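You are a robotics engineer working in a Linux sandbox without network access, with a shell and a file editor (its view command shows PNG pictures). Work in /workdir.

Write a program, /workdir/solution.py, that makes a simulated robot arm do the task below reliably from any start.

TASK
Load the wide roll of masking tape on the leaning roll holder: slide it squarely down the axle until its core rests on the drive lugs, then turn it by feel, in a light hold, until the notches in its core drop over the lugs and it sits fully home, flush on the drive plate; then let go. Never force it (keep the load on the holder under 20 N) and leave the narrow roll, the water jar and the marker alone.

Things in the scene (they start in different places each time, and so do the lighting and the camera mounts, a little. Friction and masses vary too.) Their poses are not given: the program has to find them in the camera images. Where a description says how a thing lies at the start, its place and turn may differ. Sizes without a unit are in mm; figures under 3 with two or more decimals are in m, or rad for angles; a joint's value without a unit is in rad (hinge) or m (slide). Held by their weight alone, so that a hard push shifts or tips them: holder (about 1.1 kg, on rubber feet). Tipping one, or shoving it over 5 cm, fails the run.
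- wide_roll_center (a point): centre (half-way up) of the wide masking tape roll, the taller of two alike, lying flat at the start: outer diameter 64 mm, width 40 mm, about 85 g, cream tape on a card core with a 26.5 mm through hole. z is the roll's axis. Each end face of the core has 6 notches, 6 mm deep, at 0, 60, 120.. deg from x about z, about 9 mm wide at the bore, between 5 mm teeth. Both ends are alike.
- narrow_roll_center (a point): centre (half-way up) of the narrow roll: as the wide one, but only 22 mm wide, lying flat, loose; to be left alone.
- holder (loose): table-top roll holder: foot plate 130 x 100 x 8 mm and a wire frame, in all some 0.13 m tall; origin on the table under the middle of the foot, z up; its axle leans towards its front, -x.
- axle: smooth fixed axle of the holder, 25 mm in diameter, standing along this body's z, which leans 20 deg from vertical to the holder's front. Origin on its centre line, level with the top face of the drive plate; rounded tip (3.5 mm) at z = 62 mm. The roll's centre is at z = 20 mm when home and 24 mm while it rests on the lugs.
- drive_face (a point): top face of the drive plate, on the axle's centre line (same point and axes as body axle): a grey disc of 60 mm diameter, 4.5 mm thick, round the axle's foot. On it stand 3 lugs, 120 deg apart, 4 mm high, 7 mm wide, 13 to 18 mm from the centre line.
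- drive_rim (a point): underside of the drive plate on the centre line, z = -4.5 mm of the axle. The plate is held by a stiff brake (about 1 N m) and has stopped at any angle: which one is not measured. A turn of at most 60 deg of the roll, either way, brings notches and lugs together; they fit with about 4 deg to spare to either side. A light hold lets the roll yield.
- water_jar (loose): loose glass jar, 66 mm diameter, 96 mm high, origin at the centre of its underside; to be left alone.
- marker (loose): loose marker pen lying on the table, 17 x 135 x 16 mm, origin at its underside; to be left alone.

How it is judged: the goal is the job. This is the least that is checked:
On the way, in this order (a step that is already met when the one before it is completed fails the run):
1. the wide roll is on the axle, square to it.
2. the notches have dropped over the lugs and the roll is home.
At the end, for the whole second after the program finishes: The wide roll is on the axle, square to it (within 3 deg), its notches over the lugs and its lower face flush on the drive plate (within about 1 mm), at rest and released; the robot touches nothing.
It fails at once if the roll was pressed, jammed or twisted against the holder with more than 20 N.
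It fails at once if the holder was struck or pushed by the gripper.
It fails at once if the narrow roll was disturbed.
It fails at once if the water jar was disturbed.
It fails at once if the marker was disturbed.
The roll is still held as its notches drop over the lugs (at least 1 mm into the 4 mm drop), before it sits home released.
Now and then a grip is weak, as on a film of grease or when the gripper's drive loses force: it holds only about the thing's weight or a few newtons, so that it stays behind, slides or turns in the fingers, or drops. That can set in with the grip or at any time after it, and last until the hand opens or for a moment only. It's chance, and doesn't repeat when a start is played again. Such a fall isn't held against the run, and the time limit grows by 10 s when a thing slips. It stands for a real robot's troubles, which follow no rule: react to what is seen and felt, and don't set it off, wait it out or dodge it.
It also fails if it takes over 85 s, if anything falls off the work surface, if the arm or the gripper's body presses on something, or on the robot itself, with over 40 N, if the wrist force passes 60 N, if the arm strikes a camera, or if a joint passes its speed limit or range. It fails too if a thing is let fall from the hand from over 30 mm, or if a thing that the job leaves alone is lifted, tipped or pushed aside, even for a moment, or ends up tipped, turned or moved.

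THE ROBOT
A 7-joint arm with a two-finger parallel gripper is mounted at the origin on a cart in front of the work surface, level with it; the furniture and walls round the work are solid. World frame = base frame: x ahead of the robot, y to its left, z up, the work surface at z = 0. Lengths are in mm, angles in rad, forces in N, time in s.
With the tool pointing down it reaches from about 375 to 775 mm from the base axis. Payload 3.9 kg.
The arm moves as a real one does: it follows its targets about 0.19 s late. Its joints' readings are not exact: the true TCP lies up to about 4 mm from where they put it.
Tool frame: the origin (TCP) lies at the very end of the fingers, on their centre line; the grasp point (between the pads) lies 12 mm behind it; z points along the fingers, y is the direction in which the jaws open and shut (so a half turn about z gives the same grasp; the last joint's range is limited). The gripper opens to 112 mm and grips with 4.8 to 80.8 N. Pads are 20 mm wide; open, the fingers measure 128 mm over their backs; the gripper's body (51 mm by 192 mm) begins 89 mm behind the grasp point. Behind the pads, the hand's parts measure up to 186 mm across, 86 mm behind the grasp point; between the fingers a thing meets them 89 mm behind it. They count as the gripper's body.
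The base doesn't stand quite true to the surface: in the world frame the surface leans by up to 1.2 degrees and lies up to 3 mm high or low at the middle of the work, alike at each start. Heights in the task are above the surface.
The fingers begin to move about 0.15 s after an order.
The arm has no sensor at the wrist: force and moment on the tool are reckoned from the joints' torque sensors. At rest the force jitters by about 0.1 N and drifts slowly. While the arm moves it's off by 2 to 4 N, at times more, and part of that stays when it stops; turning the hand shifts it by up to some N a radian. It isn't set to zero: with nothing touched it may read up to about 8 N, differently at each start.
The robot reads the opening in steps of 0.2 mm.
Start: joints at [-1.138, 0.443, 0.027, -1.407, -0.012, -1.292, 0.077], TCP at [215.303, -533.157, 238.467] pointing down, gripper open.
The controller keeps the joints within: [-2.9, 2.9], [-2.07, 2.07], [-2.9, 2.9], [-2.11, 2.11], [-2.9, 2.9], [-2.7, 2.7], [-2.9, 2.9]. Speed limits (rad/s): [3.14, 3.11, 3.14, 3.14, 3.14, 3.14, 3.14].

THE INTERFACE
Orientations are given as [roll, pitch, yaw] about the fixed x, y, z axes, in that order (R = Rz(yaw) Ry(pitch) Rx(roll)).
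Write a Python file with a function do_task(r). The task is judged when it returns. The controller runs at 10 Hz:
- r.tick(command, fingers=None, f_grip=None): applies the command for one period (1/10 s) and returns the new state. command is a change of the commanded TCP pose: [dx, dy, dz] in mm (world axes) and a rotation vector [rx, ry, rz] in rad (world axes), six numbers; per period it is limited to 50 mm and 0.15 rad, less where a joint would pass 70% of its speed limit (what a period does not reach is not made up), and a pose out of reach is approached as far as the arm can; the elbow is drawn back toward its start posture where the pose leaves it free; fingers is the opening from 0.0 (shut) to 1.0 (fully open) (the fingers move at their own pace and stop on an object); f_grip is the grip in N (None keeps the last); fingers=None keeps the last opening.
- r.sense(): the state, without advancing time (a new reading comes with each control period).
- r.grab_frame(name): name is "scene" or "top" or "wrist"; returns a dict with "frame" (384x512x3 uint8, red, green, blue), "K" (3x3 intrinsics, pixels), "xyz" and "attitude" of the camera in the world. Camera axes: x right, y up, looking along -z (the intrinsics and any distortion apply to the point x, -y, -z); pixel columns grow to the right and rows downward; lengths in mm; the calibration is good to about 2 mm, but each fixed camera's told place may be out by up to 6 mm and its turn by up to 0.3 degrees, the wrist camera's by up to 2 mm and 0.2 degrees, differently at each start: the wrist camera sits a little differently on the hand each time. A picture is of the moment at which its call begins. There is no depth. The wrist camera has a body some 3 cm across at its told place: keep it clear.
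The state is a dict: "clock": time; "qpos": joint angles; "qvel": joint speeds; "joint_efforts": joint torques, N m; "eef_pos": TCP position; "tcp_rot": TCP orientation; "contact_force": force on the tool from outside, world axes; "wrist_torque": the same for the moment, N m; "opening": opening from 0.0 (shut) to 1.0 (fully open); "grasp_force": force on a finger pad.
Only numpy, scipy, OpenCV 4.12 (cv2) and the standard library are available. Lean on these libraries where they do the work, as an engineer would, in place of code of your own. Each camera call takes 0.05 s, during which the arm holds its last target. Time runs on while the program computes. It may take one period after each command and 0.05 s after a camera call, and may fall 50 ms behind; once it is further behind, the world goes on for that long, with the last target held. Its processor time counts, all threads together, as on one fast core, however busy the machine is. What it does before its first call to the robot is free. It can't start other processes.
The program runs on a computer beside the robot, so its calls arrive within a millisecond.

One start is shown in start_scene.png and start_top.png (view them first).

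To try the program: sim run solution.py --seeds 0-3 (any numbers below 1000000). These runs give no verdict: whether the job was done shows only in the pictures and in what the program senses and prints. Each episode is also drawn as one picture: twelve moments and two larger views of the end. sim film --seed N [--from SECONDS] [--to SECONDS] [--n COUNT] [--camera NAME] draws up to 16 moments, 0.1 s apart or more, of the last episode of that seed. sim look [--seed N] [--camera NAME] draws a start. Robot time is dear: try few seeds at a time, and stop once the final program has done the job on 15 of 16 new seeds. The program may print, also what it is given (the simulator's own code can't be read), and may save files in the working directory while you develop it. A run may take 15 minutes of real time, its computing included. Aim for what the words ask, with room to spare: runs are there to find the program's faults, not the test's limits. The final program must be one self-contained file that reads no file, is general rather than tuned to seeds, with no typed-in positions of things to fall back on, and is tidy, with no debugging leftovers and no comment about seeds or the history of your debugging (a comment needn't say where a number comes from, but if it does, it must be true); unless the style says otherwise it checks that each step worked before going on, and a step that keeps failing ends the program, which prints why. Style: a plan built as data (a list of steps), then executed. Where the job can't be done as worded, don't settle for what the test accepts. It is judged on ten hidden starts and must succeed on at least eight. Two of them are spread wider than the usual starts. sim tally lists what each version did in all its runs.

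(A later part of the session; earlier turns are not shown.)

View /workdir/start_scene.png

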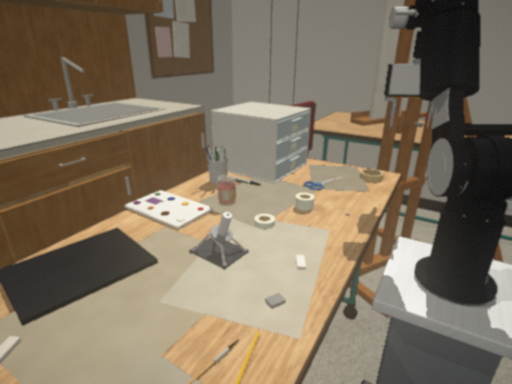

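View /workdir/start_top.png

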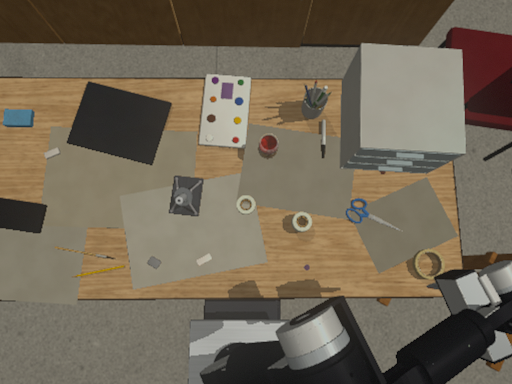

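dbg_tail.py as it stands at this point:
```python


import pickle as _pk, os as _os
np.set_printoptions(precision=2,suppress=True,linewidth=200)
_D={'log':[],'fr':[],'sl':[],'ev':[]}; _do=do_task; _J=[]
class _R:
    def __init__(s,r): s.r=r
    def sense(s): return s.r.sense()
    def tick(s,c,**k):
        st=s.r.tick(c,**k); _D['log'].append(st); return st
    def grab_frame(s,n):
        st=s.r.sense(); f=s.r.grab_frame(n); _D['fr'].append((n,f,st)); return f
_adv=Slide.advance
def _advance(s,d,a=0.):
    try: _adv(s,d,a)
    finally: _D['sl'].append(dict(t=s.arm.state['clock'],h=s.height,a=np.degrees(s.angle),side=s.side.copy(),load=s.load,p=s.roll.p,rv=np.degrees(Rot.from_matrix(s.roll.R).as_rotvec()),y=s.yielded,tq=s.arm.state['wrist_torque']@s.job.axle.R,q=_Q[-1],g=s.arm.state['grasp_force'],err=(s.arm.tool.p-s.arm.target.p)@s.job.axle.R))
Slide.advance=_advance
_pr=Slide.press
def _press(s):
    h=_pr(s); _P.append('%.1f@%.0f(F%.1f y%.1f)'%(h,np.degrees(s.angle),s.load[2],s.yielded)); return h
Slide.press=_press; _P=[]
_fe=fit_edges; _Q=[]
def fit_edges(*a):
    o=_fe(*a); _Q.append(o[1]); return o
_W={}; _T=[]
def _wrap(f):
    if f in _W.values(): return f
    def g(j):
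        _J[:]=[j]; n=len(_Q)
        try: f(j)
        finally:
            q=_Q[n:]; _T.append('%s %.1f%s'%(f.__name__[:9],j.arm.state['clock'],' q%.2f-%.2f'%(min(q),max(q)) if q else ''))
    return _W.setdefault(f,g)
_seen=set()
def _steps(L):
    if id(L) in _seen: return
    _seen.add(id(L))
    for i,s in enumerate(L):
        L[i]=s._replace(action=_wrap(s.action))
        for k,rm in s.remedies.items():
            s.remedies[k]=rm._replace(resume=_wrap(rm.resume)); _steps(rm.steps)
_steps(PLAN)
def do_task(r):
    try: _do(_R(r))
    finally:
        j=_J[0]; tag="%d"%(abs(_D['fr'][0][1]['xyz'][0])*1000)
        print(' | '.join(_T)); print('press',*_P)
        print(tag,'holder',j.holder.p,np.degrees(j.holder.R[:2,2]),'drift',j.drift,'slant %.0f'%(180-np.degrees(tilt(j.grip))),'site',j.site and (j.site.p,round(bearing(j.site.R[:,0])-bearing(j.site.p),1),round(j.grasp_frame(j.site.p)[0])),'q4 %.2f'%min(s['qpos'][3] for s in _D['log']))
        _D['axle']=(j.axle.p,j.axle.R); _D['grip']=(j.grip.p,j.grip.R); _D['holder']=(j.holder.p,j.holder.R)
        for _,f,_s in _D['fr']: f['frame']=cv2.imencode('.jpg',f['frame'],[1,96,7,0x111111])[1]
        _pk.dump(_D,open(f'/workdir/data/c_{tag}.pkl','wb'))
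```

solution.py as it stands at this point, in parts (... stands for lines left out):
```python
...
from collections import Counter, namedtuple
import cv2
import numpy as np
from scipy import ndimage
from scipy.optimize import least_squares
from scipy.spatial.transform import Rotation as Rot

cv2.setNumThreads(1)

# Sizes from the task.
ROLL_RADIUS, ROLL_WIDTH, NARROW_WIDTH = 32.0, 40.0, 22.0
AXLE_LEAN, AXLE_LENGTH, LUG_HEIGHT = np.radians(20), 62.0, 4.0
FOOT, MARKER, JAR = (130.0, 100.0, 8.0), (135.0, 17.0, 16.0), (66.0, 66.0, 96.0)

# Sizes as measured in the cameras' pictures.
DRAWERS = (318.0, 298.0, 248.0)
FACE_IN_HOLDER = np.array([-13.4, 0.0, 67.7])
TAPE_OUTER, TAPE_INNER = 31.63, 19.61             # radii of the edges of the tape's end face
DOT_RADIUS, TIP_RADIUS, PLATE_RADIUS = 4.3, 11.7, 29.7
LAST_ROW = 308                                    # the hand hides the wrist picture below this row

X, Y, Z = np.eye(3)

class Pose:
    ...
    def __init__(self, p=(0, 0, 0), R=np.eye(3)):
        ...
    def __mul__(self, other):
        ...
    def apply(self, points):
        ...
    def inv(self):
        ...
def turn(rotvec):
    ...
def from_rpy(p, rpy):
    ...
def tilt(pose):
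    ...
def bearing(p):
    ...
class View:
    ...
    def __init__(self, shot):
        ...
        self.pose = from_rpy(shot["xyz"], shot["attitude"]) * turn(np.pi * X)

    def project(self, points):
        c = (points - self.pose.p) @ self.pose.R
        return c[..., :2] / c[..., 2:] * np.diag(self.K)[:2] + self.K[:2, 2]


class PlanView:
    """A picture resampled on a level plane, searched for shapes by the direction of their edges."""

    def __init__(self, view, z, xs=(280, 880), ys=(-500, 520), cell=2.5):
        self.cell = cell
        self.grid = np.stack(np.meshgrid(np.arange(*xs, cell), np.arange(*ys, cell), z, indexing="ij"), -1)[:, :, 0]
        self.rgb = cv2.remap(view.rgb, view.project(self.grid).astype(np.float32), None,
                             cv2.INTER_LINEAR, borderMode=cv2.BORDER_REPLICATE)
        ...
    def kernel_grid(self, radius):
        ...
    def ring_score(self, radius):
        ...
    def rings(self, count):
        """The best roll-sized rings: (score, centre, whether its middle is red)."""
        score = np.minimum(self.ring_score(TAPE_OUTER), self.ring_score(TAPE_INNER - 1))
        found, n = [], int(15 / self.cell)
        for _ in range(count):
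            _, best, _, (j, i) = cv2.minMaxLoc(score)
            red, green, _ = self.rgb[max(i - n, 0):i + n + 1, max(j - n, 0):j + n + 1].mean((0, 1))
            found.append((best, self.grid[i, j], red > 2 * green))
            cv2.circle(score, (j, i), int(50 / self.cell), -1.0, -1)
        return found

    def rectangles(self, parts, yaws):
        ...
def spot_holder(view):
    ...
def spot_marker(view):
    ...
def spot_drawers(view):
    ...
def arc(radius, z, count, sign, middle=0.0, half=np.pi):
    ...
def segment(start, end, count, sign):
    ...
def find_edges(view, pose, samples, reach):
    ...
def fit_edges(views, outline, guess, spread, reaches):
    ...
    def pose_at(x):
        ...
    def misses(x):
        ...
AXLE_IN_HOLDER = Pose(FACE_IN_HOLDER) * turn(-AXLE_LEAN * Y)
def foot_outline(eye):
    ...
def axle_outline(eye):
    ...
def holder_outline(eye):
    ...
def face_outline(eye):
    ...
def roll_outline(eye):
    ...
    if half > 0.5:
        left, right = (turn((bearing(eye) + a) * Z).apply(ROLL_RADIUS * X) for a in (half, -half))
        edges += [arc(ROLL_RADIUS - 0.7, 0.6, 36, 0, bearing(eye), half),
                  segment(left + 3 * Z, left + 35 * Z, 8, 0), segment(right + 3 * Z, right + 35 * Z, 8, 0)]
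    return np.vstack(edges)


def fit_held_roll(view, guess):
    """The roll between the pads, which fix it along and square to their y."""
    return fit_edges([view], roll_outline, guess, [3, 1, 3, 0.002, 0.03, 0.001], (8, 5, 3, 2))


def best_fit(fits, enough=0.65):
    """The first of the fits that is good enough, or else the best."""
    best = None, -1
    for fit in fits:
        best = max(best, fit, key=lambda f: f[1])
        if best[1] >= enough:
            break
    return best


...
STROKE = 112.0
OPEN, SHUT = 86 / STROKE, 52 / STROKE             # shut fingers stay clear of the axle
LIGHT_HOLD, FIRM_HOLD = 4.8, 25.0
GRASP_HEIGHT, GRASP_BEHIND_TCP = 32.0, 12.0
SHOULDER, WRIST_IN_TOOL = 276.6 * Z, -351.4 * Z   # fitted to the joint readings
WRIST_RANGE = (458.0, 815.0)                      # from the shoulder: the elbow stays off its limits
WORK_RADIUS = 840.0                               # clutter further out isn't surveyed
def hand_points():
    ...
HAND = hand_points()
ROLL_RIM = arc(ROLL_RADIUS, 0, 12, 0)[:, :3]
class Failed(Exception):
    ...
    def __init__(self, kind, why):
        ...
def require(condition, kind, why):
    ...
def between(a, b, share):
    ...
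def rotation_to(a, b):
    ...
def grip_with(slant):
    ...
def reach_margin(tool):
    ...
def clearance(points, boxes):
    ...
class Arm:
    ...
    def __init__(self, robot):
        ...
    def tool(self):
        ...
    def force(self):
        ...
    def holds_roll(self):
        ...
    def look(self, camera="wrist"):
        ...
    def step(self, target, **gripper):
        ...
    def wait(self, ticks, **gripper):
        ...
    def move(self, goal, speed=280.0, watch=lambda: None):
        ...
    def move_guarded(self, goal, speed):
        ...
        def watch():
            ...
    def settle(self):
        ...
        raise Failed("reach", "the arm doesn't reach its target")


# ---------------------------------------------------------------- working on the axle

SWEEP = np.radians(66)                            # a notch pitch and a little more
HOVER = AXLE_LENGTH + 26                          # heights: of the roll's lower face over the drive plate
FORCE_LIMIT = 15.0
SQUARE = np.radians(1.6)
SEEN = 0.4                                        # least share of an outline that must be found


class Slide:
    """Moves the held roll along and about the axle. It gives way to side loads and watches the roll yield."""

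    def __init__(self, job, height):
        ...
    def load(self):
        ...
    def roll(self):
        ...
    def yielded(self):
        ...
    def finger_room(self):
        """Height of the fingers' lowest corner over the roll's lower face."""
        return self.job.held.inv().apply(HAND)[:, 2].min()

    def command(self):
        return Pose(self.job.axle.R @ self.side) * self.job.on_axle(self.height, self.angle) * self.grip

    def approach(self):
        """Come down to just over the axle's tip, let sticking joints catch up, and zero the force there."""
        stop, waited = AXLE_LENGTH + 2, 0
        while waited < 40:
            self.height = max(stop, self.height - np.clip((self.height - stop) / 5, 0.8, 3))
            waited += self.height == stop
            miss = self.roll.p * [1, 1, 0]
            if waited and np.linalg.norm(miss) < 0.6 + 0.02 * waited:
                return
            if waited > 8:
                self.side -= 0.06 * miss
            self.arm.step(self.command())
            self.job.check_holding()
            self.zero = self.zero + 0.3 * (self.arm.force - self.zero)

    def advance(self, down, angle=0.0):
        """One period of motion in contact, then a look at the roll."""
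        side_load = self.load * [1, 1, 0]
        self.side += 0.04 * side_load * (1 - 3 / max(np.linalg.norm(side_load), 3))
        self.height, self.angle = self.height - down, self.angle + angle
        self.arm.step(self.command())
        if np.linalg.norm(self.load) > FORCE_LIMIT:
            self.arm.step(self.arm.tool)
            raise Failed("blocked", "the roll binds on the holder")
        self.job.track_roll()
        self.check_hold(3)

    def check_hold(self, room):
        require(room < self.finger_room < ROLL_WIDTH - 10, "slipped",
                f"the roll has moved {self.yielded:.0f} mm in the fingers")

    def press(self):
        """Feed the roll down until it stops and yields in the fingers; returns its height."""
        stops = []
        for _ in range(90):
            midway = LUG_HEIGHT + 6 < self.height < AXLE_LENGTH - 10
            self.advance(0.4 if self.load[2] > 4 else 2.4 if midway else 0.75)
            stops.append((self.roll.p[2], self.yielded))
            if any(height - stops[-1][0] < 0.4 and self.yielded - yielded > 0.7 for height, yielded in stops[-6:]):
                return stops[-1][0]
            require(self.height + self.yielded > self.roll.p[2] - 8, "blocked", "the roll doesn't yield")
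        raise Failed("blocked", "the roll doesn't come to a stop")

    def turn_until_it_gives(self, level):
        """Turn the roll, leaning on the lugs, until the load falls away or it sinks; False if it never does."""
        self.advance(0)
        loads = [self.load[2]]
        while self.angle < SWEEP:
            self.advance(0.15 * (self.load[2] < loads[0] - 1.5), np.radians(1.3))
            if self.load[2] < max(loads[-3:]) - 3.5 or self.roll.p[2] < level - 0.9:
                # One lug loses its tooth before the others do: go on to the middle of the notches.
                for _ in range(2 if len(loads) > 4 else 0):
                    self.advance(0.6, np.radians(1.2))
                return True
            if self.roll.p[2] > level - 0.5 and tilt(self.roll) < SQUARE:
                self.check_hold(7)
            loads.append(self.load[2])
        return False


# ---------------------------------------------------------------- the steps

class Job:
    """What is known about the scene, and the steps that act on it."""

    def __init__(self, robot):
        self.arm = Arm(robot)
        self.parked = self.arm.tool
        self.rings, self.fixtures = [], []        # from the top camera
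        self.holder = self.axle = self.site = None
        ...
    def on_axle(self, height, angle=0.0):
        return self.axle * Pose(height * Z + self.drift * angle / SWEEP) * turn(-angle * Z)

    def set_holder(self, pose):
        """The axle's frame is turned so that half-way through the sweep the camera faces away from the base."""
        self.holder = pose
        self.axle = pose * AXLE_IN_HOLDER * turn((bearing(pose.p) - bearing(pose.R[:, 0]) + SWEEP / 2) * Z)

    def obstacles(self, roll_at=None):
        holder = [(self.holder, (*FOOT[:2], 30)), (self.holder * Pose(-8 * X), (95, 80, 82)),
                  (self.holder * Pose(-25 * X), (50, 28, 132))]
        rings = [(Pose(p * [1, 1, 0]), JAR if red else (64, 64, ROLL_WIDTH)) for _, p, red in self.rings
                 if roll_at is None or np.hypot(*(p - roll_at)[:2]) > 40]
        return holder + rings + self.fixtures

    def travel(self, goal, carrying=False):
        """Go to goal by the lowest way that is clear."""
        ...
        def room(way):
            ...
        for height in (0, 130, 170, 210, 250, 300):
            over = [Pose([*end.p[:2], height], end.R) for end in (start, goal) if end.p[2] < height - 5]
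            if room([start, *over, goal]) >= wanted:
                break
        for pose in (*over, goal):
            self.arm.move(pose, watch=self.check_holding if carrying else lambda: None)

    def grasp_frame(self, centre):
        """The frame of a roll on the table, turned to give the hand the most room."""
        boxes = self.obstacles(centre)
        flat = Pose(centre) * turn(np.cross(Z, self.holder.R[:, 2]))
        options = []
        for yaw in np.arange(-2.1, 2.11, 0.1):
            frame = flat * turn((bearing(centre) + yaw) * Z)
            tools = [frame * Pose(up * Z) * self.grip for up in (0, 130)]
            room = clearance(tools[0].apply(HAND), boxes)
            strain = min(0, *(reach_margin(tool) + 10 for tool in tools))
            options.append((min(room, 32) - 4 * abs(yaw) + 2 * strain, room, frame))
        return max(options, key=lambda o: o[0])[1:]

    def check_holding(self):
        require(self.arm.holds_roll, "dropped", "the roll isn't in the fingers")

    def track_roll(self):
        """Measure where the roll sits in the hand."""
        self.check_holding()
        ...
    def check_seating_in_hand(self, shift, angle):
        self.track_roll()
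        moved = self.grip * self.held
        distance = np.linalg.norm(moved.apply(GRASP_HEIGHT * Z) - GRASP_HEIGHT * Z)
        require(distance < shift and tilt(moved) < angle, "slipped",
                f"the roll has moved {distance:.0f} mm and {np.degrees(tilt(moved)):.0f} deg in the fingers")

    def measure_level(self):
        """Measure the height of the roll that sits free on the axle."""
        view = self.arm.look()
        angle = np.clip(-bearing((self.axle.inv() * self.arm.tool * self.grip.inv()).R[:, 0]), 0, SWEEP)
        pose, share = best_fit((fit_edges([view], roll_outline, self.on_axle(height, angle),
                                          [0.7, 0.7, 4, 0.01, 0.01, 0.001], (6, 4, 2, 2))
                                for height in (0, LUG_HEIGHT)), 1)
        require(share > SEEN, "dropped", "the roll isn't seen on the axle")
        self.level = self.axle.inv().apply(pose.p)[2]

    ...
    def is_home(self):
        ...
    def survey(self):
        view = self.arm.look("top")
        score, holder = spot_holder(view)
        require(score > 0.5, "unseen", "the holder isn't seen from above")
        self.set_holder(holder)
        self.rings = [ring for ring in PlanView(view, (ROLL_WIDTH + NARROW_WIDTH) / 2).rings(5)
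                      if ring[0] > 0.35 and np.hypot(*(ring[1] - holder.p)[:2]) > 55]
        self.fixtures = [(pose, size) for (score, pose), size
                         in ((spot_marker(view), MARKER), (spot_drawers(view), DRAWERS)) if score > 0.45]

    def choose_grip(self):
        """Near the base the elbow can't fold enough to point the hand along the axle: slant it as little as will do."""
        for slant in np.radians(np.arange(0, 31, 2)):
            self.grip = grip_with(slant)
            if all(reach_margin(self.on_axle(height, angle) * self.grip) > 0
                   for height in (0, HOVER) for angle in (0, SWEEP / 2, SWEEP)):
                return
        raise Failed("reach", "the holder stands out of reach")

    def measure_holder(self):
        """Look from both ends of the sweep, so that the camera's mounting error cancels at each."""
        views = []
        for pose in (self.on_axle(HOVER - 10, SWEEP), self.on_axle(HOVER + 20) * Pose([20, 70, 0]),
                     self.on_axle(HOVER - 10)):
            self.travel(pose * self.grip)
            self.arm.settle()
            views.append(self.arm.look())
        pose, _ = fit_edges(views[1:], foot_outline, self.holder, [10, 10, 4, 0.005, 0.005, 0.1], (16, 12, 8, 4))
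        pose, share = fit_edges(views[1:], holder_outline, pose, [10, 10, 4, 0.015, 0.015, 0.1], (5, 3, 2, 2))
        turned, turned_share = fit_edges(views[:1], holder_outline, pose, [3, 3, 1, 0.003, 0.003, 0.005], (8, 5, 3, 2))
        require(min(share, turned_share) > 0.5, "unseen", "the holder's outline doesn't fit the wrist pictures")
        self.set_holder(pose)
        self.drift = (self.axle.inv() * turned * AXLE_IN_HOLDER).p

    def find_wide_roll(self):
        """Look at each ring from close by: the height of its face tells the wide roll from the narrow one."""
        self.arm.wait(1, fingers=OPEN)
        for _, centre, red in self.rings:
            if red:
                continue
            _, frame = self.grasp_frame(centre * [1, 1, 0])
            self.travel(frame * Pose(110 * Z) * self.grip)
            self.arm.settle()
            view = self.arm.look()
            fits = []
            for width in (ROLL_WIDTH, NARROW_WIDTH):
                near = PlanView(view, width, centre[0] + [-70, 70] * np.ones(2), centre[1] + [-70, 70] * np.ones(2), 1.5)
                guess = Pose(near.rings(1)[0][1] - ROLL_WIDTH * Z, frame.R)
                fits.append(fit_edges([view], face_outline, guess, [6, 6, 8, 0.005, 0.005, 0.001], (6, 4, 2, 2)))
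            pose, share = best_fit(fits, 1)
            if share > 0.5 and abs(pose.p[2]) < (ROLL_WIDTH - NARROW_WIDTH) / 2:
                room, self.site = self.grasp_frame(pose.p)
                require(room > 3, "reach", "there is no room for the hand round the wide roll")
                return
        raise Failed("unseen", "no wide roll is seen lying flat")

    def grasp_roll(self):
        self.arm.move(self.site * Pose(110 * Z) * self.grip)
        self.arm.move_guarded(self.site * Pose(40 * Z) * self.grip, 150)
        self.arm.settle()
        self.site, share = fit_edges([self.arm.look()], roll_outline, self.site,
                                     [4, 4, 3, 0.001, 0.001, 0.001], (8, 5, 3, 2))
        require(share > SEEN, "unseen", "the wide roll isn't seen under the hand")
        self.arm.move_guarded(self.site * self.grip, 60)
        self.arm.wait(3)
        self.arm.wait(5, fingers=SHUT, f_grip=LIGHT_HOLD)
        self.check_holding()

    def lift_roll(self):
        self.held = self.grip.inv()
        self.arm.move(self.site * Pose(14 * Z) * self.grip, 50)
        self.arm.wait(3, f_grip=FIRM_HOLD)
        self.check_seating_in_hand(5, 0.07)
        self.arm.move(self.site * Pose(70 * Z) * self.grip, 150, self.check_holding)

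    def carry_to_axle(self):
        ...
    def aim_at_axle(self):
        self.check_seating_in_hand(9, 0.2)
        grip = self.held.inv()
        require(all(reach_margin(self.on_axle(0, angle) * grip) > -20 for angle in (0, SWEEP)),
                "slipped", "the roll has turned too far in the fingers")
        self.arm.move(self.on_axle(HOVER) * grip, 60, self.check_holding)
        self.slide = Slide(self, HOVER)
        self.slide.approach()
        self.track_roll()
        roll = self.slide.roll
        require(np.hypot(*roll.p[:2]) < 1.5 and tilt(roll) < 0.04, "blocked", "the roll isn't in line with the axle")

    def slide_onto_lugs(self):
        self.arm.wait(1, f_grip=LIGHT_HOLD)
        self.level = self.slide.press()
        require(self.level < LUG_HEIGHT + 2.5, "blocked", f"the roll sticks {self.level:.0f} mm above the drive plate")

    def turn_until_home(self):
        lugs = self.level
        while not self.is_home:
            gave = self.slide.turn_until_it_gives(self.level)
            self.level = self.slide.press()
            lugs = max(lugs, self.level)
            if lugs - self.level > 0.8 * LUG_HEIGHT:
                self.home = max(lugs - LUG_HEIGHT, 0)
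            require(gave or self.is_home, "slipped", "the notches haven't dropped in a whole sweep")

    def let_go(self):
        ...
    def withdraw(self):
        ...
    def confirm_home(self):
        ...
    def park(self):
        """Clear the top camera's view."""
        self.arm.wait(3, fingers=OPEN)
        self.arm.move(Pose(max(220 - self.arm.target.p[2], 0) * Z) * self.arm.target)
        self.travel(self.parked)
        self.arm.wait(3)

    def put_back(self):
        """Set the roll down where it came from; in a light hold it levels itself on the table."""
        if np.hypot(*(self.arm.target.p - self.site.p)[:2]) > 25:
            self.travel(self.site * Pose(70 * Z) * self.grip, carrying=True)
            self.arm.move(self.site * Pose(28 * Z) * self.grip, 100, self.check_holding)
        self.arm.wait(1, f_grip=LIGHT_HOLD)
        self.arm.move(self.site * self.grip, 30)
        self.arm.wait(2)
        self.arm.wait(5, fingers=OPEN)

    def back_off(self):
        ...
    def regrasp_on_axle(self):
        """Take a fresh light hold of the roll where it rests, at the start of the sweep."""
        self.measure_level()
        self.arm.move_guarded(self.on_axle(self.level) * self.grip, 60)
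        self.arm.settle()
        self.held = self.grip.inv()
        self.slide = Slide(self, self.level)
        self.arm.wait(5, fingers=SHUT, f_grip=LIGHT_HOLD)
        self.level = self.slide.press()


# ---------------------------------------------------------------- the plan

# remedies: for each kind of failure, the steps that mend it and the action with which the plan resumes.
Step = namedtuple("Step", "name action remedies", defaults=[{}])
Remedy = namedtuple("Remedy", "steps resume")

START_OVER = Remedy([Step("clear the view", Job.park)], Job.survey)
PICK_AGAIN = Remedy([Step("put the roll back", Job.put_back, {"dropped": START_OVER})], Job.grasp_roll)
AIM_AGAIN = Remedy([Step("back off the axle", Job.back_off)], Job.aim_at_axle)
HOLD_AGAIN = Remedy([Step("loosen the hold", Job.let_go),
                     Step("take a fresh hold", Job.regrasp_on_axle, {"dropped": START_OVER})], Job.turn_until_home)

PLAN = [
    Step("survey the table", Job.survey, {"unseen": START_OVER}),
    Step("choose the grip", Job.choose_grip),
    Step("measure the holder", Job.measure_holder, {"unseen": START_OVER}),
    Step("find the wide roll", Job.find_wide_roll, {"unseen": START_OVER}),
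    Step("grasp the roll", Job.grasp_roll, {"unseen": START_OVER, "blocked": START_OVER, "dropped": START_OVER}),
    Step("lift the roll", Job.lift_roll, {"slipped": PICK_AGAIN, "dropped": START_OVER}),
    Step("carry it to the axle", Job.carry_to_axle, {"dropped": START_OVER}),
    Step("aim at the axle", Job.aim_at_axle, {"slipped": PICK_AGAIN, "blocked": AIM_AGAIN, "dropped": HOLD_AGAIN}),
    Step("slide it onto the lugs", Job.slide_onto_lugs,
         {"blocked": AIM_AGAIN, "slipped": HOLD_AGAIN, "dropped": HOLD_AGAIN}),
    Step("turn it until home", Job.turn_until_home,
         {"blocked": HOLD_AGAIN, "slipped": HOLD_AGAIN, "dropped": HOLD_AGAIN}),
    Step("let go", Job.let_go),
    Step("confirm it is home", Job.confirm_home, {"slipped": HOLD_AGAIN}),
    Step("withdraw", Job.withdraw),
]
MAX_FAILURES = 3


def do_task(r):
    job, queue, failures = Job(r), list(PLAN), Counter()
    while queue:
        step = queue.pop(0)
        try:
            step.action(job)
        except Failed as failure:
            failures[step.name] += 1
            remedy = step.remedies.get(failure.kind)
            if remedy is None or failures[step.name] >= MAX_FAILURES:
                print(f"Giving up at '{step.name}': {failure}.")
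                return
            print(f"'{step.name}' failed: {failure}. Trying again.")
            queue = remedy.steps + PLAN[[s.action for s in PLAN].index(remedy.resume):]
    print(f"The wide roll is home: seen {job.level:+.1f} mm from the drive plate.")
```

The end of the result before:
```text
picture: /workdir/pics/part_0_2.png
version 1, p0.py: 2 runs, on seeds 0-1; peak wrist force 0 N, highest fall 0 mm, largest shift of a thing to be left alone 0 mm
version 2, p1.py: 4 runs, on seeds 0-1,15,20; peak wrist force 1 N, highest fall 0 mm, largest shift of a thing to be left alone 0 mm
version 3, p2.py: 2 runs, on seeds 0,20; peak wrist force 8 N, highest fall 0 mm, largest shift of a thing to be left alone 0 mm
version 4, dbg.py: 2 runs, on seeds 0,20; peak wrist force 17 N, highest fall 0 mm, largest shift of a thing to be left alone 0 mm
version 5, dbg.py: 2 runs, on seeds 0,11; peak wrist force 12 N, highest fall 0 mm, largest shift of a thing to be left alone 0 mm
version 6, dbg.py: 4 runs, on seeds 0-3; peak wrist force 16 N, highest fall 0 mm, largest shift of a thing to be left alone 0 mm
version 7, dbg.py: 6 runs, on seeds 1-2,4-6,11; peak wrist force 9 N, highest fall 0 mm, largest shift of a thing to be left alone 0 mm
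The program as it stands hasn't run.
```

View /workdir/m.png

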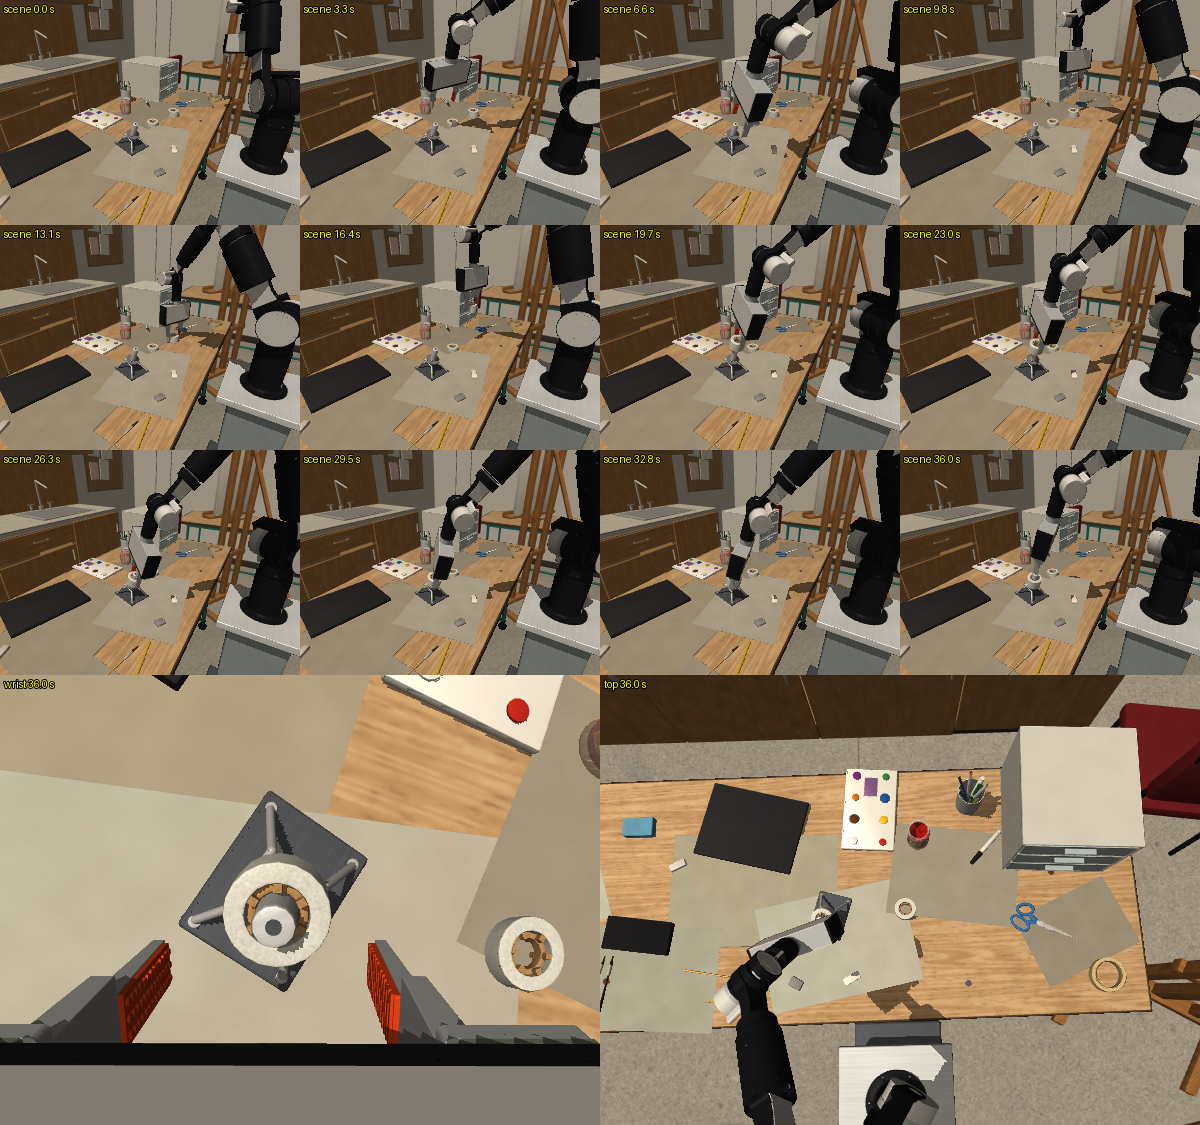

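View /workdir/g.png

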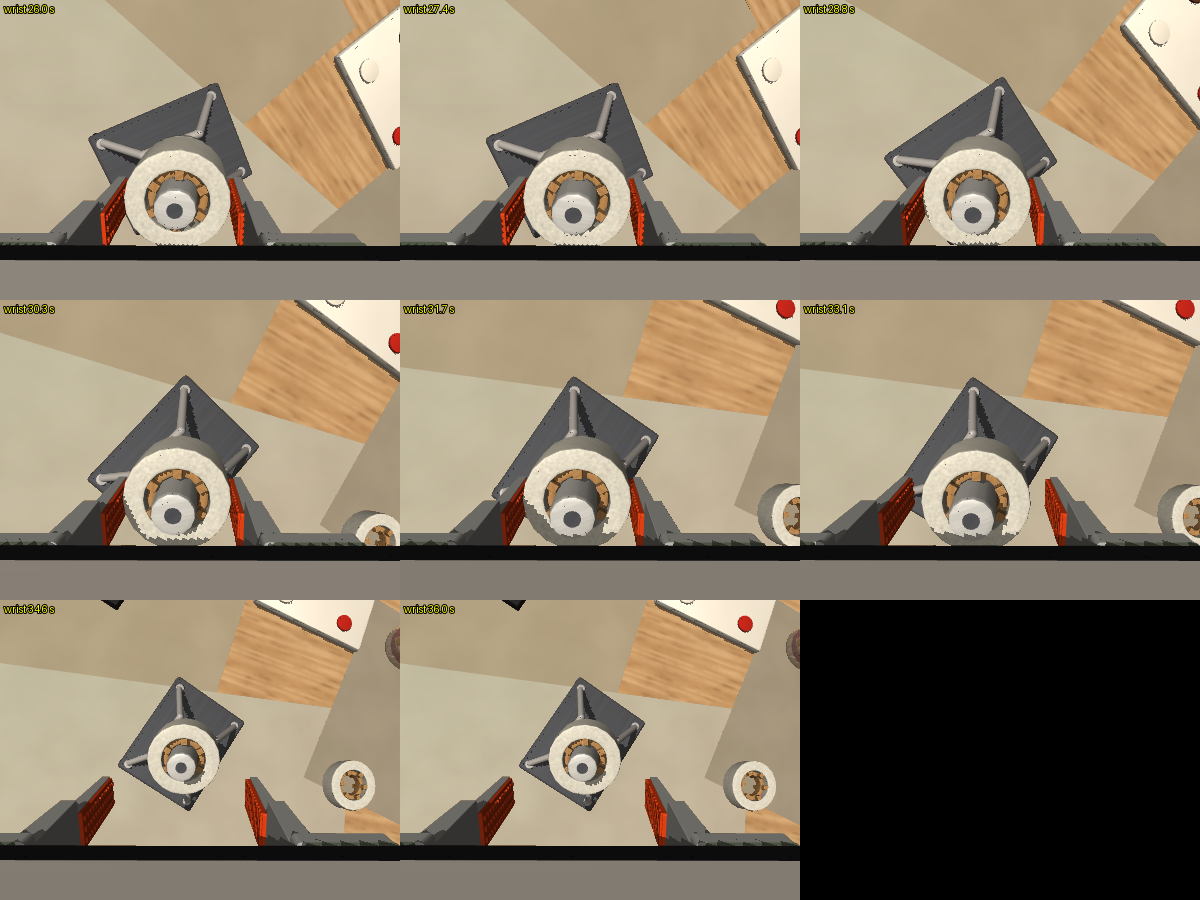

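```bash
cd /workdir; python3 - <<'E'
s=open('solution.py').read()
def rep(a,b):
    global s
    assert s.count(a)==1,(a,s.count(a)); s=s.replace(a,b)
def block(a,b,new):
    global s
    i=s.index(a); j=s.index(b,i); s=s[:i]+new+s[j:]
block("    def approach(self):","    def advance(self",'''    def approach(self):
        """Come down to just over the axle's tip, let sticking joints catch up, and zero the force there."""
        stop, waited = AXLE_LENGTH + 2, 0
        while waited < 30:
            self.height = max(stop, self.height - np.clip((self.height - stop) / 4, 1.2, 4))
            waited += self.height == stop
            self.arm.step(self.command())
            self.zero = self.zero + 0.4 * (self.arm.force - self.zero)
            self.job.track_roll()
            require(self.yielded > -2 and tilt(self.roll) < 0.05, "blocked", "the roll shifts in the fingers")
            miss = self.roll.p * [1, 1, 0]
            if waited and np.linalg.norm(miss) < 0.6 + 0.03 * waited:
                return
            if waited > 6:
                self.side -= 0.08 * miss
        raise Failed("blocked", "the roll doesn't come into line with the axle")

''')
block("    def press(self):","    def turn_until_it",'''    def press(self, until=-LUG_HEIGHT):
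        """Feed the roll down to a height, or until it stops and yields in the fingers; returns where it is."""
        trail = []
        for _ in range(90):
            midway = LUG_HEIGHT + 5 < self.height < AXLE_LENGTH - 8
            landing = self.load[2] > 4 or LUG_HEIGHT - 2 < self.height + self.yielded < LUG_HEIGHT + 2
            self.advance(0.4 if landing else 1.8 if midway else 0.75)
            height, yielded = self.roll.p[2], self.yielded
            if height < until or any(h - height < 0.4 and yielded - y > 0.7 for h, y in trail[-5:]):
                return height
            trail.append((height, yielded))
            require(self.height + yielded > height - 9, "blocked", "the roll neither moves nor yields")
        raise Failed("blocked", "the roll doesn't come to a stop")

''')
rep("ROLL_WIDTH - 10, \"slipped\"","ROLL_WIDTH - 7, \"slipped\"")
rep("FORCE_LIMIT = 15.0\n","ENGAGED = AXLE_LENGTH - 20                        # from here down the axle keeps a roll that is let go\nFORCE_LIMIT = 15.0\n")
block("    def grasp_frame(self","    def check_holding",'''    def plan_grasp(self, centre, grip):
        """The frame of a roll on the table, turned to give the hand the most room within the arm's reach."""
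        boxes = self.obstacles(centre)
        flat = Pose(centre) * turn(np.cross(Z, self.holder.R[:, 2]))
        options = []
        for yaw in np.arange(-2.1, 2.11, 0.15):
            frame = flat * turn((bearing(centre) + yaw) * Z)
            tools = [frame * Pose(up * Z) * grip for up in (0, 130)]
            room = clearance(tools[0].apply(HAND), boxes)
            strain = min(0, *(reach_margin(tool) + 10 for tool in tools))
            options.append(Grasp(min(room, 32) - 4 * abs(yaw) + 2 * strain, room, frame))
        return max(options, key=lambda grasp: grasp.score)

''')
rep("class Job:\n",'''Grasp = namedtuple("Grasp", "score room frame")


class Job:
''')
rep("class PlanView:\n",'''Ring = namedtuple("Ring", "score centre is_jar")


class PlanView:
''')
rep('''"""The best roll-sized rings: (score, centre, whether its middle is red)."""''','''"""The best roll-sized rings, with their centres on the table. The jar is told by its red water."""''')
rep("found.append((best, self.grid[i, j], red > 2 * green))","found.append(Ring(best, self.grid[i, j] * [1, 1, 0], red > 2.2 * green))")
block("        rings = [(Pose(p * [1","        return holder + rings",'''        rings = [(Pose(ring.centre), JAR if ring.is_jar else ROLL) for ring in self.rings
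                 if roll_at is None or np.linalg.norm(ring.centre - roll_at) > 40]
''')
rep("FOOT, MARKER, JAR =","ROLL = (2 * ROLL_RADIUS, 2 * ROLL_RADIUS, ROLL_WIDTH)\nFOOT, MARKER, JAR =")
rep("if ring[0] > 0.35 and np.hypot(*(ring[1] - holder.p)[:2]) > 55]","if ring.score > 0.32 and np.linalg.norm(ring.centre - holder.p) > 55]")
block("    def choose_grip(self","    def measure_holder",'''    def choose_grip(self):
        """Near the base the elbow can't fold enough to keep the hand in line with the roll: slant it, but little."""
        rolls = [ring.centre for ring in self.rings if not ring.is_jar][:2]
        require(rolls, "unseen", "no roll is seen from above")
        options = []
        for slant in range(0, 31, 3):
            grip = grip_with(np.radians(slant))
            if all(reach_margin(self.on_axle(height, angle) * grip) > 0
                   for height in (0, HOVER) for angle in (0, SWEEP / 2, SWEEP)):
                options.append((sum(self.plan_grasp(centre, grip).score for centre in rolls) - 2 * slant, grip))
        require(options, "reach", "the holder stands out of reach")
        self.grip = max(options, key=lambda option: option[0])[1]

''')
block("        for _, centre, red in self.rings:","        self.arm.move_guarded(self.site * Pose(40",'''        for ring in self.rings:
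            if ring.is_jar:
                continue
            frame = self.plan_grasp(ring.centre, self.grip).frame
            self.travel(frame * Pose(110 * Z) * self.grip)
            self.arm.settle()
            pose, share = fit_lying_roll(self.arm.look(), frame)
            if share > 0.6 and abs(pose.p[2]) < (ROLL_WIDTH - NARROW_WIDTH) / 2 + 1:
                _, room, self.site = self.plan_grasp(pose.p, self.grip)
                require(room > 0, "reach", "there is no room for the hand round the wide roll")
                self.rings.sort(key=lambda other: other is not ring)
                return
        raise Failed("unseen", "no wide roll is seen lying flat")

    def grasp_roll(self):
        self.travel(self.site * Pose(110 * Z) * self.grip)
''')
rep("def fit_held_roll(",'''def fit_lying_roll(view, near):
    """A roll lying flat near a frame, placed by its upper face: a narrow one comes out sunk into the table."""
    fits = []
    for width in (ROLL_WIDTH, NARROW_WIDTH):
        ring, = PlanView(view, width, *((c - 45, c + 45) for c in near.p[:2]), cell=1.5).rings(1)
        guess = Pose(ring.centre + (width - ROLL_WIDTH) * Z, near.R)
        fits.append(fit_edges([view], face_outline, guess, [6, 6, 8, 0.005, 0.005, 0.001], (6, 4, 2, 2)))
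    return best_fit(fits)


def fit_held_roll(''')
rep("c - 45, c + 45","c - 60, c + 60")
rep("def best_fit(fits, enough=0.65)","def best_fit(fits, enough=1.0)")
block("        pose, share = best_fit((fit_edges([view], roll_outline, self.on_axle","        require(share > SEEN, \"dropped\"",'''        pose, share = best_fit(fit_edges([view], roll_outline, self.on_axle(height, angle),
                                         [0.7, 0.7, 4, 0.01, 0.01, 0.001], (6, 4, 2, 2)) for height in (0, LUG_HEIGHT))
''')
rep('''        self.check_seating_in_hand(5, 0.07)
''','''        self.check_seating_in_hand(4, 0.07)
        require(self.arm.state["grasp_force"] > FIRM_HOLD / 2, "slipped", "the grip is weak")
''')
rep("check_seating_in_hand(9, 0.2)","check_seating_in_hand(8, 0.2)")
block("        self.track_roll()\n        roll = self.slide.roll","        self.level = self.slide.press()\n        require(self.level <",'''
    def start_on_axle(self):
        self.arm.wait(1, f_grip=LIGHT_HOLD)
        require(self.slide.press(ENGAGED) < ENGAGED, "blocked", "the roll sticks on the axle's tip")

    def slide_onto_lugs(self):
''')
rep("Pose(28 * Z)","Pose(35 * Z)")
rep('''        self.arm.wait(5, fingers=OPEN)
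''','''        self.arm.wait(5, fingers=OPEN)
        self.arm.move(self.site * Pose(110 * Z) * self.grip, 150)
''')
rep('''"""Take a fresh light hold of the roll where it rests, at the start of the sweep."""''','''"""Take a fresh light hold of the roll at the start of the sweep, and bring it down on the lugs anew."""''')
rep('''        self.slide = Slide(self, self.level)
        self.arm.wait(5, fingers=SHUT, f_grip=LIGHT_HOLD)
        self.level = self.slide.press()
''','''        self.slide = Slide(self, LUG_HEIGHT + 6)
        self.arm.wait(5, fingers=SHUT, f_grip=LIGHT_HOLD)
        self.arm.move(self.slide.command(), 20, self.check_holding)
        self.arm.wait(2)
''')
block("PICK_AGAIN =","MAX_FAILURES",'''PICK_AGAIN = Remedy([Step("put the roll back", Job.put_back, {"dropped": START_OVER})], Job.find_wide_roll)
HOLD_AGAIN = Remedy([Step("loosen the hold", Job.let_go),
                     Step("take a fresh hold", Job.regrasp_on_axle, {"dropped": START_OVER})], Job.slide_onto_lugs)
AIM_AGAIN = Remedy([Step("back off the axle", Job.back_off, {"dropped": HOLD_AGAIN})], Job.aim_at_axle)

PLAN = [
    Step("survey the table", Job.survey, {"unseen": START_OVER}),
    Step("choose the grip", Job.choose_grip, {"unseen": START_OVER}),
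    Step("measure the holder", Job.measure_holder, {"unseen": START_OVER}),
    Step("find the wide roll", Job.find_wide_roll, {"unseen": START_OVER}),
    Step("grasp the roll", Job.grasp_roll, {"unseen": START_OVER, "blocked": START_OVER, "dropped": START_OVER}),
    Step("lift the roll", Job.lift_roll, {"slipped": PICK_AGAIN, "dropped": START_OVER}),
    Step("carry it to the axle", Job.carry_to_axle, {"dropped": START_OVER}),
    Step("aim at the axle", Job.aim_at_axle,
         {"blocked": AIM_AGAIN, "slipped": PICK_AGAIN, "dropped": HOLD_AGAIN}),
    Step("start it on the axle", Job.start_on_axle,
         {"blocked": AIM_AGAIN, "slipped": AIM_AGAIN, "dropped": HOLD_AGAIN}),
    Step("slide it onto the lugs", Job.slide_onto_lugs,
         {"blocked": AIM_AGAIN, "slipped": HOLD_AGAIN, "dropped": HOLD_AGAIN}),
    Step("turn it until home", Job.turn_until_home,
         {"blocked": HOLD_AGAIN, "slipped": HOLD_AGAIN, "dropped": HOLD_AGAIN}),
    Step("let go", Job.let_go),
    Step("confirm it is home", Job.confirm_home, {"slipped": HOLD_AGAIN}),
    Step("withdraw", Job.withdraw),
]
''')
rep('''        self.travel(self.parked)''','''        self.travel(self.parked)''')
rep('''    def obstacles(self, roll_at=None):
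        holder = [(self.holder, (*FOOT[:2], 30)), (self.holder * Pose(-8 * X), (95, 80, 82)),
                  (self.holder * Pose(-25 * X), (50, 28, 132))]
''','''    def obstacles(self, roll_at=None):
        """Boxes round all that has been seen, except the roll at roll_at."""
        holder = [(self.holder * Pose(x * X), size) for x, size in HOLDER_BOXES if self.holder]
''')
rep("FACE_IN_HOLDER = np","HOLDER_BOXES = [(0, (130, 100, 30)), (-8, (95, 80, 82)), (-25, (50, 28, 132))]  # (x, size): foot, frame, axle\nFACE_IN_HOLDER = np")
open('solution.py','w').write(s)

s=open('dbg_tail.py').read()
s=s.replace("        st=s.r.tick(c,**k)","""        if FAULT and _CUR and not _F.get('done'):
            now=s.r.sense()['clock']
            if 'on' in _F and k.get('fingers',0)>.7: _F['done']=1
            elif 'on' not in _F and _CUR[0]==FAULT[0] and now-_CUR[1]>=FAULT[1]:
                _F['on']=now; k['fingers']=FAULT[2]/112; print('INJECT',FAULT,round(now,1))
            elif 'on' in _F and now-_F['on']>FAULT[3]: k['fingers']=SHUT; _F['done']=1
        st=s.r.tick(c,**k)""").replace("_J[:]=[j];","_J[:]=[j]; _CUR[:]=[f.__name__,j.arm.state['clock']];").replace("class _R:","FAULT=None; _CUR=[]; _F={}\nclass _R:").replace("j.grasp_frame(j.site.p)[0]","j.plan_grasp(j.site.p,j.grip).room")
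open('dbg_tail.py','w').write(s)
E
cat > inj.sh <<'E'
cd /workdir; cat solution.py dbg_tail.py > dbg.py; echo "FAULT=$2" >> dbg.py; sim run dbg.py --seeds $1
E
bash inj.sh 24 "('lift_roll',0,65.5,99)"; bash inj.sh 16 "('carry_to_axle',1.3,70,.5)"; bash inj.sh 7 "('slide_onto_lugs',.5,66,.6)"; bash inj.sh 8 "('aim_at_axle',.3,70,.5)"
```

```text
seed 24: ran (13.1 s, 0.85 s of it while the program computed)
  peaks (forces smoothed over 0.04 s; joint_speed as a share of its limit): {'wrist_N': 1.26, 'joint_speed': 0.29}
  printed:
    Giving up at 'find the wide roll': there is no room for the hand round the wide roll.
    survey 0.0 | choose_gr 0.0 | measure_h 7.9 q0.80-0.94 | find_wide 11.8 q0.98-0.98
    press
    326588 holder [541.03 295.78   0.6 ] [-0.27 -0.71] drift [ 1.17 -2.32 -0.61] slant 0 site (array([ 595.4 , -327.63,   -5.62]), np.float64(-0.9), -9) q4 -1.94
seed 24 drawn, picture: /workdir/pics/film_23_24.png
1 run
seed 16: stopped at 40.73 s: the program stopped with an error, or used up its computing time (40.73 s, 1.68 s of it while the program computed)
  peaks (forces smoothed over 0.04 s; joint_speed as a share of its limit): {'wrist_N': 7.78, 'joint_speed': 0.33}
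  printed:
    Traceback (most recent call last):
      File "/workdir/dbg.py", line 870, in do_task
        try: _do(_R(r))
             ~~~^^^^^^^
      File "/workdir/dbg.py", line 810, in do_task
        step.action(job)
        ~~~~~~~~~~~^^^^^
      File "/workdir/dbg.py", line 856, in g
        try: f(j)
             ~^^^
      File "/workdir/dbg.py", line 702, in start_on_axle
        require(self.slide.press(ENGAGED) < ENGAGED, "blocked", "the roll sticks on the axle's tip")
                ~~~~~~~~~~~~~~~~^^^^^^^^^
    TypeError: _press() takes 1 positional argument but 2 were given
    INJECT ('carry_to_axle', 1.3, 70, 0.5) 16.2
    'carry it to the axle' failed: the roll isn't in the fingers. Trying again.
    survey 0.0 | choose_gr 0.0 | measure_h 7.3 q0.80-0.94 | find_wide 10.0 q0.95-0.95 | grasp_rol 13.3 q0.98-0.98 | lift_roll 14.8 q0.84-0.84 | carry_to_ 16.5 | park 20.2 | survey 20.2 | choose_gr 20.2 | measure_h 27.5 q0.78-0.94 | find_wide 30.1 q0.95-0.95 | grasp_rol 33.4 q0.93-0.93 | lift_roll 34.9 q0.87-0.87 | carry_to_ 37.7 | aim_at_ax 40.6 q0.82-0.88 | start_on_ 40.7
    press
    301949 holder [500.28 147.11   0.63] [-0.18 -0.66] drift [ 1.63  1.5  -0.71] slant 12 site (array([594.95,  11.24,   0.43]), np.float64(0.0), 36) q4 -2.02
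seed 16 drawn, picture: /workdir/pics/film_24_16.png
1 run
seed 7: stopped at 21.30 s: the program stopped with an error, or used up its computing time (21.3 s, 0.9 s of it while the program computed)
  peaks (forces smoothed over 0.04 s; joint_speed as a share of its limit): {'wrist_N': 6.47, 'joint_speed': 0.29}
  printed:
    Traceback (most recent call last):
      File "/workdir/dbg.py", line 870, in do_task
        try: _do(_R(r))
             ~~~^^^^^^^
      File "/workdir/dbg.py", line 810, in do_task
        step.action(job)
        ~~~~~~~~~~~^^^^^
      File "/workdir/dbg.py", line 856, in g
        try: f(j)
             ~^^^
      File "/workdir/dbg.py", line 702, in start_on_axle
        require(self.slide.press(ENGAGED) < ENGAGED, "blocked", "the roll sticks on the axle's tip")
                ~~~~~~~~~~~~~~~~^^^^^^^^^
    TypeError: _press() takes 1 positional argument but 2 were given
    survey 0.0 | choose_gr 0.0 | measure_h 7.8 q0.80-0.97 | find_wide 10.9 q0.85-0.85 | grasp_rol 14.2 q0.93-0.93 | lift_roll 15.7 q0.81-0.81 | carry_to_ 18.9 | aim_at_ax 21.1 q0.74-0.79 | start_on_ 21.3
    press
    329180 holder [578.7  240.75   0.83] [-0.34 -0.46] drift [ 1.28  0.63 -1.01] slant 0 site (array([ 533.38, -148.3 ,   -2.05]), np.float64(-0.0), 42) q4 -1.88
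seed 7 drawn, picture: /workdir/pics/film_25_7.png
1 run
seed 8: stopped at 47.81 s: the program stopped with an error, or used up its computing time (47.81 s, 1.76 s of it while the program computed)
  peaks (forces smoothed over 0.04 s; joint_speed as a share of its limit): {'wrist_N': 6.93, 'joint_speed': 0.28}
  printed:
    Traceback (most recent call last):
      File "/workdir/dbg.py", line 870, in do_task
        try: _do(_R(r))
             ~~~^^^^^^^
      File "/workdir/dbg.py", line 810, in do_task
        step.action(job)
        ~~~~~~~~~~~^^^^^
      File "/workdir/dbg.py", line 856, in g
        try: f(j)
             ~^^^
      File "/workdir/dbg.py", line 702, in start_on_axle
        require(self.slide.press(ENGAGED) < ENGAGED, "blocked", "the roll sticks on the axle's tip")
                ~~~~~~~~~~~~~~~~^^^^^^^^^
    TypeError: _press() takes 1 positional argument but 2 were given
    INJECT ('aim_at_axle', 0.3, 70, 0.5) 18.5
    'aim at the axle' failed: the roll isn't in the fingers. Trying again.
    'take a fresh hold' failed: the roll isn't seen on the axle. Trying again.
    survey 0.0 | choose_gr 0.0 | measure_h 7.8 q0.86-0.94 | find_wide 10.8 q0.95-0.95 | grasp_rol 14.1 q0.95-0.95 | lift_roll 15.6 q0.86-0.86 | carry_to_ 18.1 | aim_at_ax 18.8 q0.78-0.78 | let_go 19.5 | regrasp_o 19.5 q0.31-0.31 | park 23.9 | survey 23.9 | choose_gr 23.9 | measure_h 31.7 q0.85-0.93 | find_wide 38.5 q0.36-1.00 | grasp_rol 41.8 q0.97-0.97 | lift_roll 43.2 q0.88-0.88 | carry_to_ 45.5 | aim_at_ax 47.7 q0.81-0.85 | start_on_ 47.8
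    press
    303358 holder [539.65 278.48   1.4 ] [-0.35 -0.63] drift [ 1.33  0.86 -1.41] slant 0 site (array([443.4 , 245.05,   1.61]), np.float64(-0.3), 26) q4 -2.01
seed 8 drawn, picture: /workdir/pics/film_26_8.png
1 run
```

```bash
cd /workdir; sed -i 's/def _press(s):/def _press(s,*a):/; s/h=_pr(s);/h=_pr(s,*a);/' dbg_tail.py
cat > t7.py <<'E'
from solution import *
import pickle
np.set_printoptions(precision=1,suppress=True,linewidth=200)
D=pickle.load(open('data/c_326588.pkl','rb'))
for _,f,_ in D['fr']: f['frame']=cv2.imdecode(f['frame'],1)
class R:
    def sense(s): return D['log'][0]
    def grab_frame(s,n): return D['fr'][0][1]
j=Job(R()); j.survey(); j.choose_grip(); print(j.rings,[(p.p,bearing(p.R[:,0]),p.apply([-s[0]/2,s[1]/2,0])) for p,s in j.fixtures])
c=np.array([595.4,-327.6,-5]); B=j.obstacles(c)
for sl in (-20,-10,0,10,20):
  g=grip_with(np.radians(sl)); print(sl,np.array([clearance((Pose(c)*turn((bearing(c)+y)*Z)*g).apply(HAND),B) for y in np.arange(-2.7,2.8,.3)]).round())
v=View(D['fr'][-1][1]); im=v.rgb[...,::-1].astype(np.uint8).copy(); p,s=j.fixtures[-1]
cv2.polylines(im,[v.project(p.apply([[-s[0]/2,0,0],[-s[0]/2,s[1]/2,0],[0,s[1]/2,0]])).astype(np.int32)],False,(0,0,255))
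cv2.imwrite('m.png',cv2.resize(np.hstack([D['fr'][0][1]['frame'][...,::-1],im]),None,fx=1.8,fy=1.8))
E
python3 t7.py
```

View /workdir/m.png

```text
[Ring(score=0.8355740308761597, centre=array([ 587.5, -322.5,    0. ]), is_jar=np.False_), Ring(score=0.8227641582489014, centre=array([495. ,  -7.5,   0. ]), is_jar=np.False_), Ring(score=0.5869179964065552, centre=array([665. , -17.5,   0. ]), is_jar=np.True_)] [(array([ 731.5, -269. ,    0. ]), np.float64(-0.31415926535897953), array([ 669.9, -240.1,    0. ])), (array([ 796., -486.,    0.]), np.float64(-0.05235987755982989), array([ 645. , -328.9,    0. ]))]
-20 [-52. -53. -49. -39. -32. -11.  -3.  12.  27.  26.  20.  16.  12. -12. -31. -38. -52. -39. -51.]
-10 [-28. -29. -48. -31. -36. -20.  -4.   6.  10.  -5. -14.  -4.  -5. -24. -39. -35. -47. -26. -31.]
0 [  0. -13. -25. -41. -30. -35. -10. -19. -14. -34. -29. -28. -17. -35. -27. -38. -20. -15.  -9.]
10 [ 30.  12. -13. -32. -39. -43. -32. -33. -35. -60. -47. -35. -40. -44. -35. -33.  -6.  -1.  14.]
20 [ 37.  22.   0. -22. -38. -42. -57. -46. -54. -80. -58. -42. -54. -37. -36. -18.  -3.   5.  20.]
```

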